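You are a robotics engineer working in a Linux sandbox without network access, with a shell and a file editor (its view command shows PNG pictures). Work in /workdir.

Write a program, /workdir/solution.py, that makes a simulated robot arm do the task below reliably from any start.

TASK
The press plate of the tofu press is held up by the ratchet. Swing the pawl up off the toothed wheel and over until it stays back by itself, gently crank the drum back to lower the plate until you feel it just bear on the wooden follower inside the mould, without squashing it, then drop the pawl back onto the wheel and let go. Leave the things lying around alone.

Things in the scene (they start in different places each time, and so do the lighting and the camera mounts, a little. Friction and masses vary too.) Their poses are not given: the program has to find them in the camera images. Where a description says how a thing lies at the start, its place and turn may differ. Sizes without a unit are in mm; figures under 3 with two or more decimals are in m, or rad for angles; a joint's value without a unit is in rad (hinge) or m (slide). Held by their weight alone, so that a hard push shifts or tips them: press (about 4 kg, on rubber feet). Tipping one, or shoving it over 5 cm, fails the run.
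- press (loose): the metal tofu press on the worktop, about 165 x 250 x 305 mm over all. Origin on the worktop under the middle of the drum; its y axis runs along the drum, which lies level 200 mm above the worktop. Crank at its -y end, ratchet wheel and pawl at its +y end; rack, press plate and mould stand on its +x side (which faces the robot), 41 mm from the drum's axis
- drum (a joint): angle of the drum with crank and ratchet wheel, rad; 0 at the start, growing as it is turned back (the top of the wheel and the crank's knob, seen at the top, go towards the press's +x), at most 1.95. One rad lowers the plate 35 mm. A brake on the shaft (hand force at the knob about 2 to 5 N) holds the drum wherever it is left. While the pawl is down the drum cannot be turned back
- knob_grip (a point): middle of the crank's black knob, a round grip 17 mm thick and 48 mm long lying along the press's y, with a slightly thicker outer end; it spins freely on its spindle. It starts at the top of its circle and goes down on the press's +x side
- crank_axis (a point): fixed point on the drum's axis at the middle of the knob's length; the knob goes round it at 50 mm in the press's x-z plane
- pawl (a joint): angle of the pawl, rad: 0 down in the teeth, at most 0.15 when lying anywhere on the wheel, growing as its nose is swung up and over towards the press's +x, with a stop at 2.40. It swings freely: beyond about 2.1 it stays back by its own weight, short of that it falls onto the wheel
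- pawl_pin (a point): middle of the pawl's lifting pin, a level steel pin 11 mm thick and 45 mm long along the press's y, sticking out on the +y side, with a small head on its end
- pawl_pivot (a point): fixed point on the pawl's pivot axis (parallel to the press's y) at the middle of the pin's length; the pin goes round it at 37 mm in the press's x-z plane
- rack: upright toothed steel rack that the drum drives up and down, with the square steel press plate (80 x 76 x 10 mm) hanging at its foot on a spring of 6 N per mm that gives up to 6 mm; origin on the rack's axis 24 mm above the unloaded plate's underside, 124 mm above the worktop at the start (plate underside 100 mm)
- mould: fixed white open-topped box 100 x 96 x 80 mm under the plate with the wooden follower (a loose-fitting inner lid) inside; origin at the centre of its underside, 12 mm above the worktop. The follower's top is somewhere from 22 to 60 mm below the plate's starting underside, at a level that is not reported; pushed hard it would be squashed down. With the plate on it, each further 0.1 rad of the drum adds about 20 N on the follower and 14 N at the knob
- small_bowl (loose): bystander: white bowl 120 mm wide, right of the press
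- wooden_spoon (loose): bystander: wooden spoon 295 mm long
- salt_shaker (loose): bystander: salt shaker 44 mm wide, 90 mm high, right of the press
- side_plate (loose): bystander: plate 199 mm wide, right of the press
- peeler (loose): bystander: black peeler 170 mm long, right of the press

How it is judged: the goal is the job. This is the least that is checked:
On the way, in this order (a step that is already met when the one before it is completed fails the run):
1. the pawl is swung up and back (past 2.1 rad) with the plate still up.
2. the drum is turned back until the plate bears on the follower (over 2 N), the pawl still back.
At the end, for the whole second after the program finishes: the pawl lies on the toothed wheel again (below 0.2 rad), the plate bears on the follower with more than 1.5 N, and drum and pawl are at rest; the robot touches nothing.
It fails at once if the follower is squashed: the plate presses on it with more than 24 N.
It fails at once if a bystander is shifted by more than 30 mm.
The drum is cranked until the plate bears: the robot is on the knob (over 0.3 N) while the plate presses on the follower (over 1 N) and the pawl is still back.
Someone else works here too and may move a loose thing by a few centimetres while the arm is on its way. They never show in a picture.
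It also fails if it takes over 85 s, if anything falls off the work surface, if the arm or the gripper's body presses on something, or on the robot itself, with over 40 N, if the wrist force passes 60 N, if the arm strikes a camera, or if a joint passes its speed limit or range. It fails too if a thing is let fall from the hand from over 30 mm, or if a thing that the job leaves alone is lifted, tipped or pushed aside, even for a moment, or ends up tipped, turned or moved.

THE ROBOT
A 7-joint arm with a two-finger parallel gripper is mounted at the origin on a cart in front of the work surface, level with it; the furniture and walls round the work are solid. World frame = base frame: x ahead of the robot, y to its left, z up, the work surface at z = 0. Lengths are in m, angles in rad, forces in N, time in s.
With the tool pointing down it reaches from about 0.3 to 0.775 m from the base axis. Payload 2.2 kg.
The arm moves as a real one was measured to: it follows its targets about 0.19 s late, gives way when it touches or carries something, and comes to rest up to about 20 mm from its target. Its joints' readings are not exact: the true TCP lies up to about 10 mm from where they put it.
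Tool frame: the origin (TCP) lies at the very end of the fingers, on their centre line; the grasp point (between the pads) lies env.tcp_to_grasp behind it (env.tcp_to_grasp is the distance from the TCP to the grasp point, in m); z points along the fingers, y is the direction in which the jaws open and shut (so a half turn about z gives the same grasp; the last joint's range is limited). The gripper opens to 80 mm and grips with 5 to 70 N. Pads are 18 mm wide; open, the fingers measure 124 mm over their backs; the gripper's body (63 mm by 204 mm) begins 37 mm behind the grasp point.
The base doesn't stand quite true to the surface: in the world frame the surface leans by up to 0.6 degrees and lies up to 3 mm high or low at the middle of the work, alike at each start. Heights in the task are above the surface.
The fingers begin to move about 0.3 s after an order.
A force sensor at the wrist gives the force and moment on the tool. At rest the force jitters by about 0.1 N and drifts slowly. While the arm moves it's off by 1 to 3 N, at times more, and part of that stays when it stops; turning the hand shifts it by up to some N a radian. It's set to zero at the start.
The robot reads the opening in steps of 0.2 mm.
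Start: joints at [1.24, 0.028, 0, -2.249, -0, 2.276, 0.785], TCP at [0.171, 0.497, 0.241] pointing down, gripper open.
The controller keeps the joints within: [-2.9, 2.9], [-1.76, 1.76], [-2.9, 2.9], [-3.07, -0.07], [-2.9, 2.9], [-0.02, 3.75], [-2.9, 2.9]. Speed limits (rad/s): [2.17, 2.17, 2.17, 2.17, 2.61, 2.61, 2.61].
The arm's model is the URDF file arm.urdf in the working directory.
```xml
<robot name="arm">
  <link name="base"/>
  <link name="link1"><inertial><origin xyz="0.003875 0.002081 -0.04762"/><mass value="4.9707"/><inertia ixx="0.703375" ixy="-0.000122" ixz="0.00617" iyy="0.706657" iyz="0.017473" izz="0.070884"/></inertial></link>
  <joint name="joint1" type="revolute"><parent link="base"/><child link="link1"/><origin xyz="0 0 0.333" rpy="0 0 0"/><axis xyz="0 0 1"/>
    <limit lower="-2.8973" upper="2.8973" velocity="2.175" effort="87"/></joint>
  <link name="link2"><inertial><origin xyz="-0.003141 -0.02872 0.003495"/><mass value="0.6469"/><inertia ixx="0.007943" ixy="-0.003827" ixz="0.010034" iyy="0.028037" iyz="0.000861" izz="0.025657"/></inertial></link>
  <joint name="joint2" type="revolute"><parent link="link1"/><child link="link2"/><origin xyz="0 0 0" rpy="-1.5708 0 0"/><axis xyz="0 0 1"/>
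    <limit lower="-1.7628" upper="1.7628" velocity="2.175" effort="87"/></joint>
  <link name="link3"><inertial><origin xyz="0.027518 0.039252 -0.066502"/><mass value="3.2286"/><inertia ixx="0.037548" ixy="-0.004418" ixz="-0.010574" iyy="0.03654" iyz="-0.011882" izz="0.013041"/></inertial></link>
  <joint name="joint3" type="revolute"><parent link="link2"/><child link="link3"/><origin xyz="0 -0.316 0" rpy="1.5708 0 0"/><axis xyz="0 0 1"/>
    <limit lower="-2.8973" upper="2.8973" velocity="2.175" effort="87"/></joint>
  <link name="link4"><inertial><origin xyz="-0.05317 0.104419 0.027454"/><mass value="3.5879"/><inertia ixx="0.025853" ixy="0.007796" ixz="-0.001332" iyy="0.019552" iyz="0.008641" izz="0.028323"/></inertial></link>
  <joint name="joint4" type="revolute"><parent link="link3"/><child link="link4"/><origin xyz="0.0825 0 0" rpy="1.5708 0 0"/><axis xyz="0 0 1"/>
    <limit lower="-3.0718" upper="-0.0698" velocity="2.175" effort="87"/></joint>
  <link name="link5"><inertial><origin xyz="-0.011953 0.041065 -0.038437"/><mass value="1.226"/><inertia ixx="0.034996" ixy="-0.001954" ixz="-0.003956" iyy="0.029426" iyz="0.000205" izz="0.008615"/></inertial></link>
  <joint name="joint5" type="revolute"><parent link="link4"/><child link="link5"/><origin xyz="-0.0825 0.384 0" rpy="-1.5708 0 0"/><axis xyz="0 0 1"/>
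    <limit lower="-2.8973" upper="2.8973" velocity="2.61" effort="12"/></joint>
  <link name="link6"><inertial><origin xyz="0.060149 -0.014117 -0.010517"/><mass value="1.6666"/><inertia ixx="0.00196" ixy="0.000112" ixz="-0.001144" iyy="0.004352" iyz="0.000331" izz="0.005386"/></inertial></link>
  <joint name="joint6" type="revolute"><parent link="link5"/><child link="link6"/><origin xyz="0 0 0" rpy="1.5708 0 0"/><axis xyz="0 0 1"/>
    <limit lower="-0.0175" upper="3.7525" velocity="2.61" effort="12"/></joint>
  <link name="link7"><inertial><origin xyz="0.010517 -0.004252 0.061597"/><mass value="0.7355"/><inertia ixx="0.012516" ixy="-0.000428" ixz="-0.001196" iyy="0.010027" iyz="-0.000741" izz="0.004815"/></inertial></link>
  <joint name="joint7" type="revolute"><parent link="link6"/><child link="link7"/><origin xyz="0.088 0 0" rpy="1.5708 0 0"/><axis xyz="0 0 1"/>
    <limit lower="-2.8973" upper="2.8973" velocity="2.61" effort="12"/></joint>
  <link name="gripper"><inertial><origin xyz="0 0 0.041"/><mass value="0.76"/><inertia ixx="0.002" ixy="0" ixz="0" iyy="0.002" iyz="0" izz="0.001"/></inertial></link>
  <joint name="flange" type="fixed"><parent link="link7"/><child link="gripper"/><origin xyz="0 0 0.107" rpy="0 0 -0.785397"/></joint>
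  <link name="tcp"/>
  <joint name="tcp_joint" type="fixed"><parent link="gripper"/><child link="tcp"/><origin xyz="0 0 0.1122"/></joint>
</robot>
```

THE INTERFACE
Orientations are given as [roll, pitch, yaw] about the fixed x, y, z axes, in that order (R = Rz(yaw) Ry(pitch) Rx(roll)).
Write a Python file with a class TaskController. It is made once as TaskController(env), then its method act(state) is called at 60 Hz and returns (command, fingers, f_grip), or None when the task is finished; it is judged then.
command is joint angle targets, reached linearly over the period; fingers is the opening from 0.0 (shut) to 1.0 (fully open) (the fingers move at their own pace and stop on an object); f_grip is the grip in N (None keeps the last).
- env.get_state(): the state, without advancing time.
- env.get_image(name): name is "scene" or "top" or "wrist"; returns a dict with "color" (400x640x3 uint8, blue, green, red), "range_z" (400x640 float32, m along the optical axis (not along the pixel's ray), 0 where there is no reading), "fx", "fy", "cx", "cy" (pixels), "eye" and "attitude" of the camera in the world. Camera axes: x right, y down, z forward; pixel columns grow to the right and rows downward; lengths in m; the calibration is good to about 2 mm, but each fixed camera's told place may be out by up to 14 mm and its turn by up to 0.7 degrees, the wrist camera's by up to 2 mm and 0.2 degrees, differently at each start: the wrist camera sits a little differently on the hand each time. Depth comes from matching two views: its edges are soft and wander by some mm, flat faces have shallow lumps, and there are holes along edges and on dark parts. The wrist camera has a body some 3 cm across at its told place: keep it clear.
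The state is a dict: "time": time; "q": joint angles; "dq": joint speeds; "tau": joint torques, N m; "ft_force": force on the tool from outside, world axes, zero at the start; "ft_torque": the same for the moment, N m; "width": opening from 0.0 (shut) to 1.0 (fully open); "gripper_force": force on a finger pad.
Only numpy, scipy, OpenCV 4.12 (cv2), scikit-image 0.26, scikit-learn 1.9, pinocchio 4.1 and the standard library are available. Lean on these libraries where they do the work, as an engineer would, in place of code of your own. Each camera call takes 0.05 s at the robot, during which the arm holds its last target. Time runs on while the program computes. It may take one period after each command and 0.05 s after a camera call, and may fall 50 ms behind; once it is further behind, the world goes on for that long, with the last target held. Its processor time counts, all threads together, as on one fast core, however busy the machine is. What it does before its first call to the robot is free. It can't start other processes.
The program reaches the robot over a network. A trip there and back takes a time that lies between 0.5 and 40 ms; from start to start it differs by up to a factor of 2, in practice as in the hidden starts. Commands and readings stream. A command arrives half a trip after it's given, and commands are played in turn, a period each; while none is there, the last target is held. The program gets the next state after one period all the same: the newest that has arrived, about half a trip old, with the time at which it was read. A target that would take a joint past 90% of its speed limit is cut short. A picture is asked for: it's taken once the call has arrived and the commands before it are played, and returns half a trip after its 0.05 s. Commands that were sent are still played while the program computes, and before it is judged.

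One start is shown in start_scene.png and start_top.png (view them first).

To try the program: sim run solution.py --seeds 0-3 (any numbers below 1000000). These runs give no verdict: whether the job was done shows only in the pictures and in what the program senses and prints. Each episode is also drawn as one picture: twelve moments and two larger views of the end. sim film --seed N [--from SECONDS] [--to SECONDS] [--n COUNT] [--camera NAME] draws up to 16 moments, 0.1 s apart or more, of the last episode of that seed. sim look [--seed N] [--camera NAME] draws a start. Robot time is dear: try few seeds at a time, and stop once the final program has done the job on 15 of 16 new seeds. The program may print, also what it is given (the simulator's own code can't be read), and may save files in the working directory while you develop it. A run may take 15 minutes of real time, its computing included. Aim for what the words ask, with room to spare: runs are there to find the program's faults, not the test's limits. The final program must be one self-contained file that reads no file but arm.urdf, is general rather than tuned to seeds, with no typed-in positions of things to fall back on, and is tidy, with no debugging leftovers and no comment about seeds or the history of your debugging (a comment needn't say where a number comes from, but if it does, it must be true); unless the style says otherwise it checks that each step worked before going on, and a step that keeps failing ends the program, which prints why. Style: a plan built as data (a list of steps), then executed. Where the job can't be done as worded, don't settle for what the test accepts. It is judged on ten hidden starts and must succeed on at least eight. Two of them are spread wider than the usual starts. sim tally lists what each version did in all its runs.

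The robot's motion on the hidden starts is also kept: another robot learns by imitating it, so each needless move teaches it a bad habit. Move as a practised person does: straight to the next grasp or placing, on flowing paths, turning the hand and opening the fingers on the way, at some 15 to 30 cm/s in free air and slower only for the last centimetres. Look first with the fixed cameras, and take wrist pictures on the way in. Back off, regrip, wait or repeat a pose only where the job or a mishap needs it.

View /workdir/start_scene.png

View /workdir/start_top.png

```bash
cd /workdir; ls -la; sim --help; sim run --help; sim look --help; sim film --help; nproc; python -V
```

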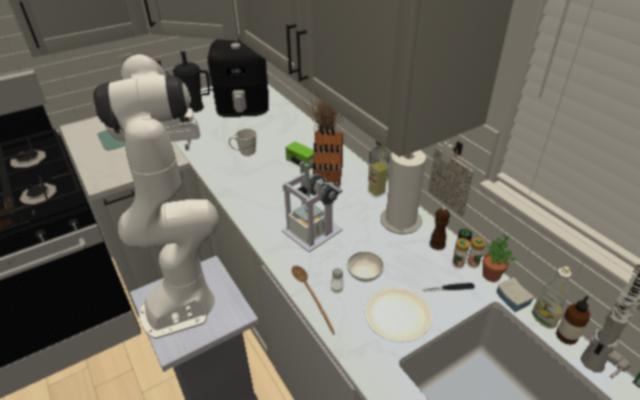

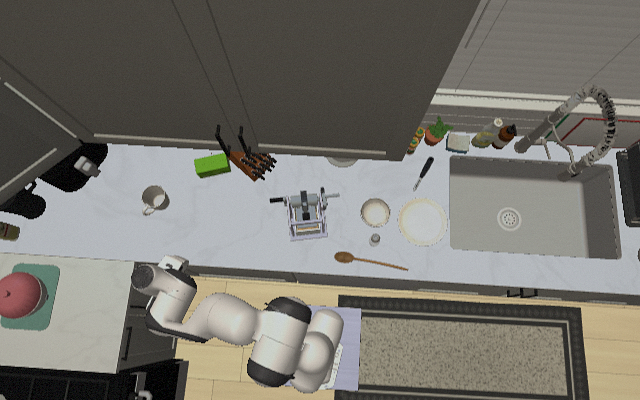

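```text
total 716
drwxr-xr-x  3 agent agent   4096 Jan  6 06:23 .
drwxr-xr-x 23 root  root    4096 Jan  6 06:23 ..
-rw-r--r--  1 agent agent   3571 Jan  1  1970 arm.urdf
drwxr-xr-x  2 agent agent   4096 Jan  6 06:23 pics
-rw-r--r--  1 agent agent 285982 Jan  1  1970 start_scene.png
-rw-r--r--  1 agent agent 429162 Jan  1  1970 start_top.png
usage: sim [-h] {run,look,film,tally} ...

positional arguments:
  {run,look,film,tally}

options:
  -h, --help            show this help message and exit
usage: sim run [-h] [--seeds SEEDS] [--film] program

positional arguments:
  program

options:
  -h, --help     show this help message and exit
  --seeds SEEDS
  --film
usage: sim look [-h] [--seed SEED] [--camera CAMERA]

options:
  -h, --help       show this help message and exit
  --seed SEED
  --camera CAMERA
usage: sim film [-h] [--seed SEED] [--from START] [--to STOP] [--n N]
                [--camera CAMERA]

options:
  -h, --help       show this help message and exit
  --seed SEED
  --from START
  --to STOP
  --n N
  --camera CAMERA
4
Python 3.13.15
```

```bash
cd /workdir; mkdir -p dev; cat > dev/cap.py <<'E'
import numpy as np, pickle, os, glob
class TaskController:
    def __init__(s, env):
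        s.env=env
        d={n:env.get_image(n) for n in ("scene","top","wrist")}
        d['state']=env.get_state(); d['t2g']=env.tcp_to_grasp
        k=len(glob.glob('/workdir/dev/cap_*.pkl'))
        pickle.dump(d,open(f'/workdir/dev/cap_{k}.pkl','wb'))
        print(k,d['state'],d['t2g'],[a for a in dir(env) if a[0]!='_'])
        for n in ("scene","top","wrist"): print(n,{a:b for a,b in d[n].items() if a not in('color','range_z')})
    def act(s,state): return None
E
sim run dev/cap.py --seeds 0-0; ls dev pics; sim look --seed 1 --camera top
```

```text
seed 0: ran (1.47 s)
  peaks (forces smoothed over 0.04 s; joint_speed as a share of its limit): {'wrist_N': 0.05, 'joint_speed': 0.0}
  printed:
    0 {'time': 0.1667, 'q': array([ 1.23989815e+00,  3.37475253e-02,  9.96731722e-05, -2.24826519e+00,
           -2.34817244e-07,  2.27641926e+00,  7.85399840e-01]), 'dq': array([-0.00186264, -0.00063962, -0.00036334,  0.00042901, -0.00025073,
           -0.00167561,  0.00119227]), 'tau': array([  0.05923279, -30.30550596,   0.10010935,  21.30427555,
             0.47352305,   2.40708391,  -0.07763553]), 'ft_force': array([0.16239249, 0.03917716, 0.10161837]), 'ft_torque': array([ 0.0116939 , -0.00305039,  0.01013706]), 'gripper_force': 0.0, 'width': 1.000807453416149} 0.0088 ['Unreachable', 'get_image', 'get_state', 'tcp_to_grasp']
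    scene {'fx': 484.62164945529673, 'fy': 484.62164945529673, 'cx': 323.735209416603, 'cy': 200.26078034019415, 'eye': array([-0.16139931, -1.04185183,  1.17128788]), 'attitude': array([-2.25073063,  0.03082009, -0.581756  ])}
    top {'fx': 461.3047362019364, 'fy': 461.3047362019364, 'cx': 319.4755958103417, 'cy': 202.00638751514975, 'eye': array([0.08499383, 0.02233348, 1.81170908]), 'attitude': array([-2.88186034,  0.00339348, -1.55587213])}
    wrist {'fx': 438.40940384221926, 'fy': 438.40940384221926, 'cx': 315.2303562089073, 'cy': 199.07770080361408, 'eye': array([0.18812761, 0.56413309, 0.3302263 ]), 'attitude': array([ 2.80069581e+00,  9.63512932e-04, -3.30554350e-01])}
1 run
dev:
cap.py
cap_0.pkl

pics:
picture: /workdir/pics/look_1.png
```

```bash
cd /workdir; sim run dev/cap.py --seeds 1-7 | grep -E "seed|scene|top"; cat > dev/v.py <<'E'
import pickle,numpy as np,cv2
from scipy.spatial.transform import Rotation as Ro
def cloud(im):
    z=im['range_z'];v,u=np.mgrid[:400,:640]
    P=np.stack([(u-im['cx'])/im['fx']*z,(v-im['cy'])/im['fy']*z,z],-1)
    return P@Ro.from_euler('xyz',im['attitude']).as_matrix().T+im['eye']
if __name__=='__main__':
  rows=[]
  for k in range(8):
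    d=pickle.load(open(f'dev/cap_{k}.pkl','rb'))
    t=d['top'];P=cloud(t)
    h=cv2.applyColorMap(np.clip(P[...,2]/0.32*255,0,255).astype('u1'),cv2.COLORMAP_JET);h[t['range_z']==0]=0
    f=lambda a:cv2.resize(a,None,fx=3,fy=3,interpolation=cv2.INTER_NEAREST)
    rows.append(np.hstack([f(t['color'][150:280,240:380]),f(h[150:280,240:380]),f(d['scene']['color'][140:270,240:380])]))
  cv2.imwrite('dev/a.png',np.vstack(rows[:4]));cv2.imwrite('dev/b.png',np.vstack(rows[4:]))
E
python dev/v.py
```

View /workdir/dev/a.png

View /workdir/dev/b.png

```text
seed 1: ran (1.47 s)
    scene {'fx': 484.62164945529673, 'fy': 484.62164945529673, 'cx': 323.735209416603, 'cy': 200.26078034019415, 'eye': array([-0.14175003, -1.02111018,  1.16644879]), 'attitude': array([-2.24583033,  0.00241051, -0.56999609])}
    top {'fx': 461.3047362019364, 'fy': 461.3047362019364, 'cx': 319.4755958103417, 'cy': 202.00638751514975, 'eye': array([0.07491401, 0.01470706, 1.80080674]), 'attitude': array([-2.90049705,  0.01752812, -1.59798938])}
seed 2: ran (1.47 s)
    scene {'fx': 484.62164945529673, 'fy': 484.62164945529673, 'cx': 323.735209416603, 'cy': 200.26078034019415, 'eye': array([-0.16863016, -1.03570866,  1.17194796]), 'attitude': array([-2.25054065e+00, -9.83159748e-04, -5.63064266e-01])}
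    top {'fx': 461.3047362019364, 'fy': 461.3047362019364, 'cx': 319.4755958103417, 'cy': 202.00638751514975, 'eye': array([0.06806645, 0.0032027 , 1.83854333]), 'attitude': array([-2.8820886 ,  0.0153606 , -1.57503258])}
seed 3: ran (1.47 s)
    scene {'fx': 484.62164945529673, 'fy': 484.62164945529673, 'cx': 323.735209416603, 'cy': 200.26078034019415, 'eye': array([-0.15649128, -1.02224572,  1.17688865]), 'attitude': array([-2.25252008, -0.0246821 , -0.53544803])}
    top {'fx': 461.3047362019364, 'fy': 461.3047362019364, 'cx': 319.4755958103417, 'cy': 202.00638751514975, 'eye': array([0.08240957, 0.00330211, 1.83182323]), 'attitude': array([-2.89526735e+00, -7.94504146e-04, -1.53922981e+00])}
seed 4: ran (1.47 s)
    scene {'fx': 484.62164945529673, 'fy': 484.62164945529673, 'cx': 323.735209416603, 'cy': 200.26078034019415, 'eye': array([-0.15144585, -1.01328199,  1.19500749]), 'attitude': array([-2.27602022e+00, -1.01518141e-03, -5.66083351e-01])}
    top {'fx': 461.3047362019364, 'fy': 461.3047362019364, 'cx': 319.4755958103417, 'cy': 202.00638751514975, 'eye': array([0.07846338, 0.01277184, 1.79384121]), 'attitude': array([-2.88019583,  0.01394211, -1.61080356])}
seed 5: ran (1.47 s)
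    scene {'fx': 484.62164945529673, 'fy': 484.62164945529673, 'cx': 323.735209416603, 'cy': 200.26078034019415, 'eye': array([-0.15256814, -1.0087597 ,  1.17061214]), 'attitude': array([-2.24571597,  0.01110137, -0.58276179])}
    top {'fx': 461.3047362019364, 'fy': 461.3047362019364, 'cx': 319.4755958103417, 'cy': 202.00638751514975, 'eye': array([0.05424657, 0.01075064, 1.82749826]), 'attitude': array([-2.87358821,  0.00850674, -1.58493966])}
seed 6: ran (1.47 s)
    scene {'fx': 484.62164945529673, 'fy': 484.62164945529673, 'cx': 323.735209416603, 'cy': 200.26078034019415, 'eye': array([-0.14201184, -1.0066958 ,  1.19640748]), 'attitude': array([-2.2541527 ,  0.01266888, -0.57233648])}
    top {'fx': 461.3047362019364, 'fy': 461.3047362019364, 'cx': 319.4755958103417, 'cy': 202.00638751514975, 'eye': array([ 0.05858814, -0.00519232,  1.83038573]), 'attitude': array([-2.88613957, -0.00838587, -1.49881377])}
seed 7: ran (1.47 s)
    scene {'fx': 484.62164945529673, 'fy': 484.62164945529673, 'cx': 323.735209416603, 'cy': 200.26078034019415, 'eye': array([-0.17671304, -1.02860294,  1.16455619]), 'attitude': array([-2.23669954,  0.0159585 , -0.60135343])}
    top {'fx': 461.3047362019364, 'fy': 461.3047362019364, 'cx': 319.4755958103417, 'cy': 202.00638751514975, 'eye': array([0.07363365, 0.0207166 , 1.798496  ]), 'attitude': array([-2.8865679 ,  0.00860971, -1.64860852])}
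```

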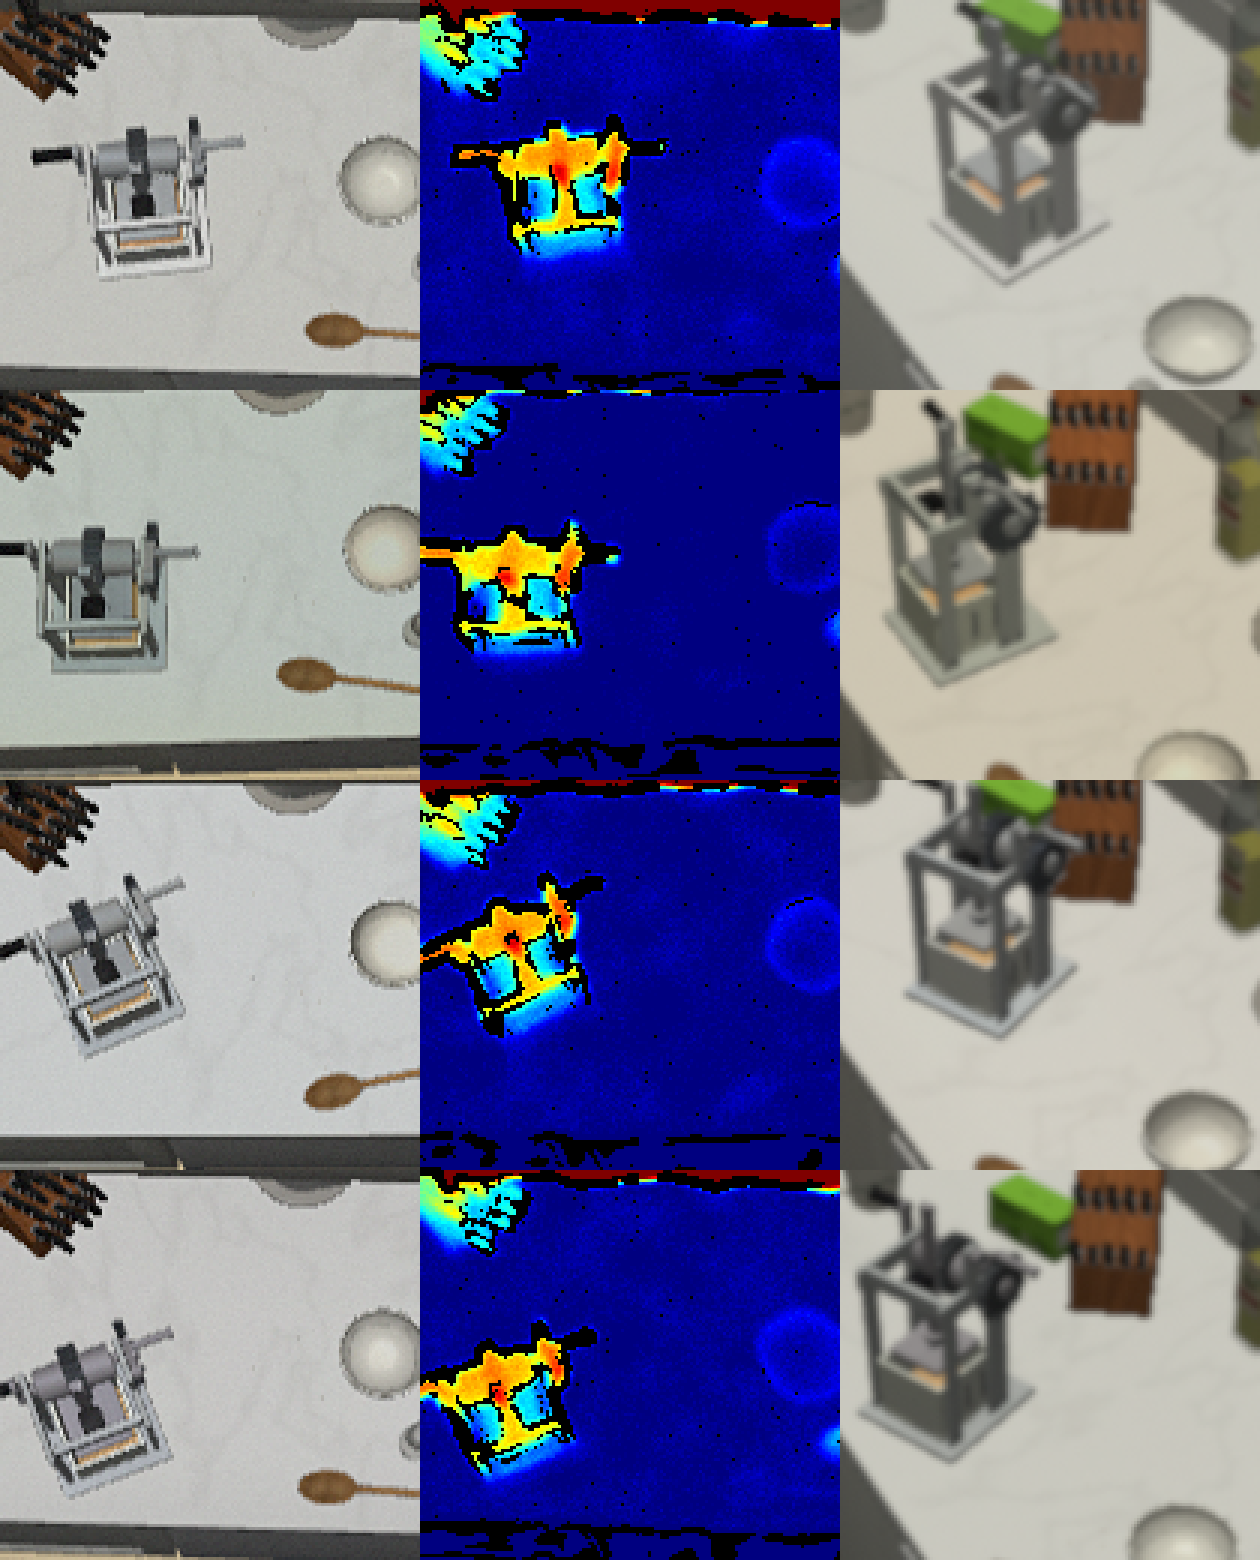

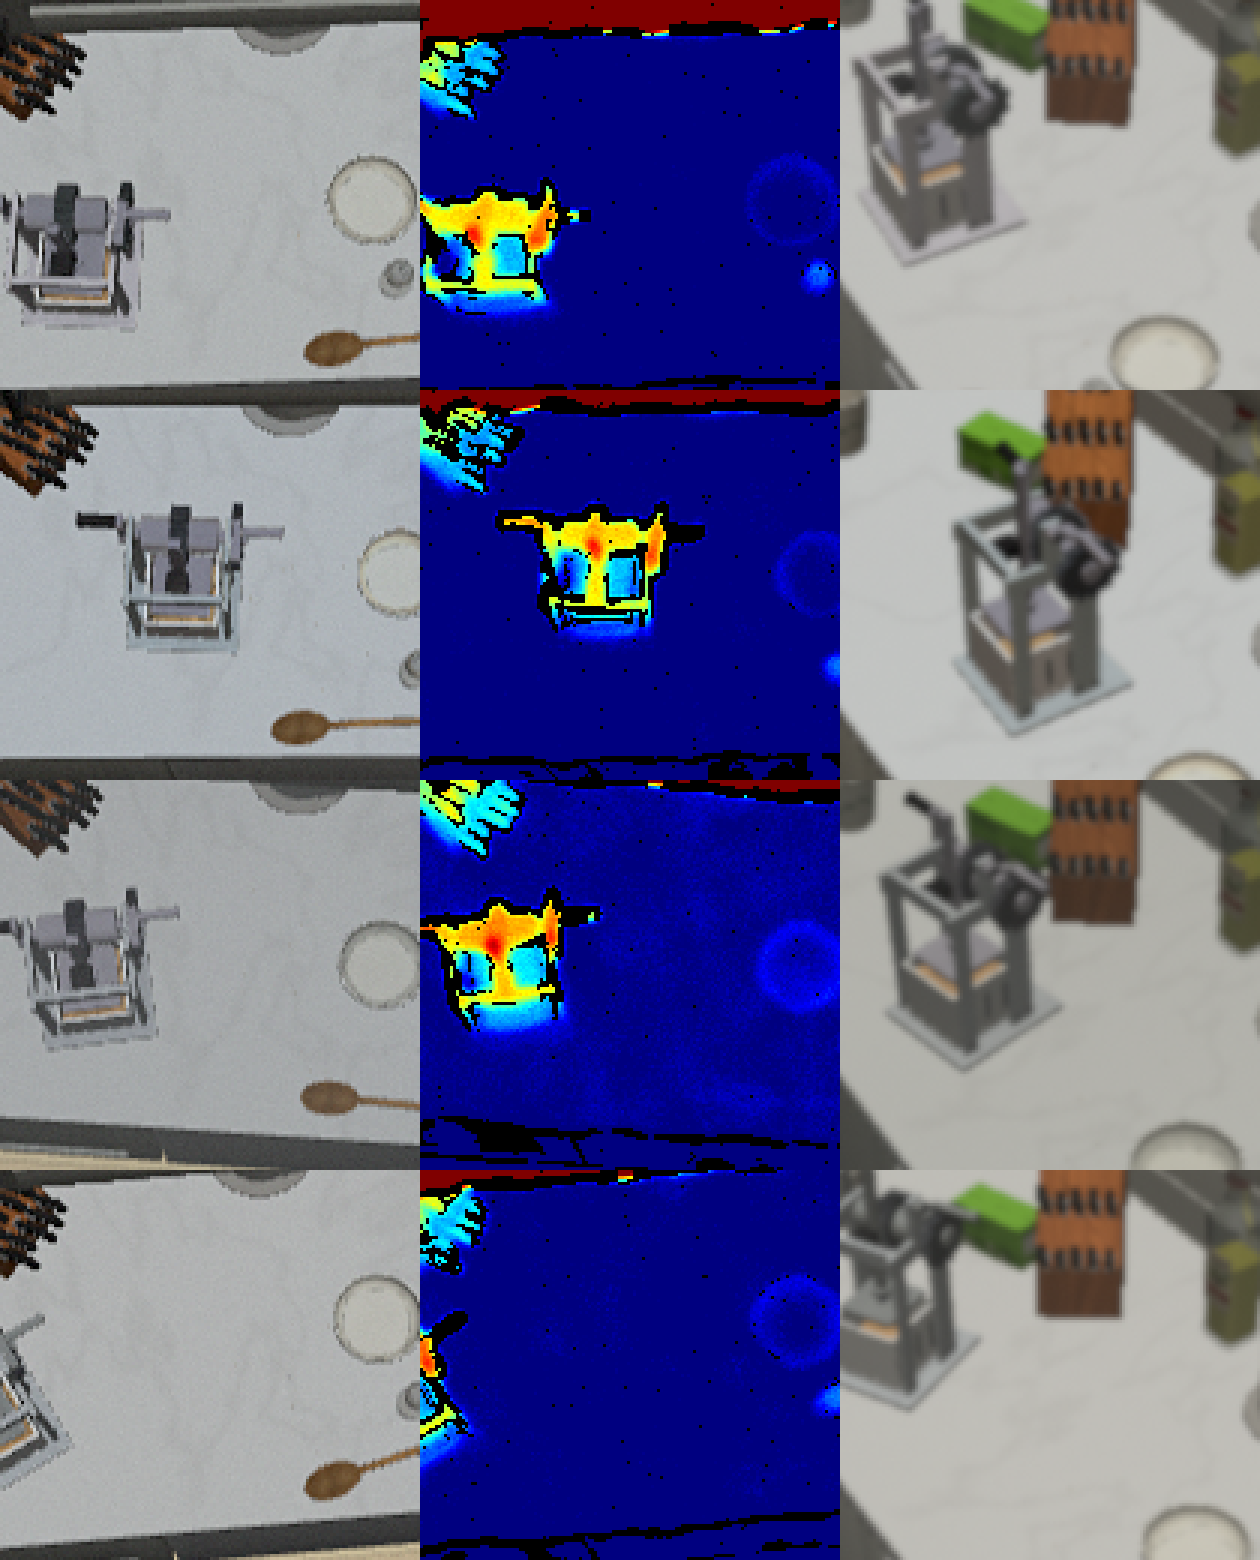

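```bash
cd /workdir; python -c "import matplotlib" ; cat > dev/m.py <<'E'
import pickle,numpy as np,cv2,sys
sys.path.insert(0,'dev')
from v import cloud
d=pickle.load(open('dev/cap_0.pkl','rb'))
P=np.vstack([cloud(d[n])[d[n]['range_z']>0] for n in('top','scene')]);C=np.vstack([d[n]['color'][d[n]['range_z']>0] for n in('top','scene')])
def plot(a,b,ra,rb,m,order,S=700):
    im=np.full((int((rb[1]-rb[0])*S),int((ra[1]-ra[0])*S),3),255,'u1')
    i=np.where(m)[0];i=i[np.argsort(order[i])]
    for j in i: cv2.circle(im,(int((P[j,a]-ra[0])*S),int((rb[1]-P[j,b])*S)),1,[int(x) for x in C[j]],-1)
    for g in np.arange(-1,1.5,.1):
        x=int((g-ra[0])*S);y=int((rb[1]-g)*S)
        cv2.line(im,(x,0),(x,2000),(255,150,150),1);cv2.line(im,(0,y),(2000,y),(255,150,150),1)
        cv2.putText(im,f'{g:.1f}',(x,12),0,.4,(0,0,255));cv2.putText(im,f'{g:.1f}',(0,y),0,.4,(0,0,255))
    return im
a=plot(0,1,(0,1),(-.6,.7),(P[:,2]>-.05)&(P[:,2]<.45),P[:,2])
b=plot(0,2,(0,1),(-.2,1.1),(abs(P[:,1]-.05)<.35),-P[:,1])
cv2.imwrite('dev/a.png',np.hstack([a[:900],b[:900]]))
for k in range(8):
    d=pickle.load(open(f'dev/cap_{k}.pkl','rb'));Q=cloud(d['top']).reshape(-1,3)
    m=(Q[:,2]>.15)&(Q[:,2]<.33)&(Q[:,0]>.3)&(Q[:,0]<.62)&(abs(Q[:,1])<.4);print(Q[m].mean(0),Q[m].min(0),Q[m].max(0))
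cv2.imwrite('dev/b.png',d['wrist']['color'])
E
python dev/m.py
```

View /workdir/dev/a.png

View /workdir/dev/b.png

```text
[0.48728602 0.15012037 0.21754131] [0.41435689 0.03272785 0.15152387] [0.55443547 0.27065914 0.29524631]
[0.43894788 0.20693726 0.21000219] [0.37381298 0.08942756 0.15042475] [0.61979289 0.33382612 0.28939669]
[0.49089509 0.20056493 0.21767958] [0.41089831 0.12809907 0.15006213] [0.584725   0.32000108 0.29501112]
[0.40622423 0.20436395 0.21634191] [0.32432949 0.12692612 0.15015985] [0.47825295 0.32311653 0.29028004]
[0.4205219  0.22357061 0.20194076] [0.35166168 0.11955553 0.15070275] [0.61880647 0.34802799 0.27695222]
[0.4950694  0.08889862 0.20465159] [0.42808045 0.01238943 0.1519702 ] [0.55088817 0.20619458 0.27644119]
[0.45175591 0.20403295 0.21484976] [0.38322594 0.09759437 0.15113783] [0.61938645 0.33231302 0.30107995]
[0.43474304 0.33093867 0.20917156] [0.35381421 0.25665976 0.15002434] [0.52301729 0.39913578 0.28758956]
Traceback (most recent call last):
  File "<string>", line 1, in <module>
    import matplotlib
ModuleNotFoundError: No module named 'matplotlib'
```

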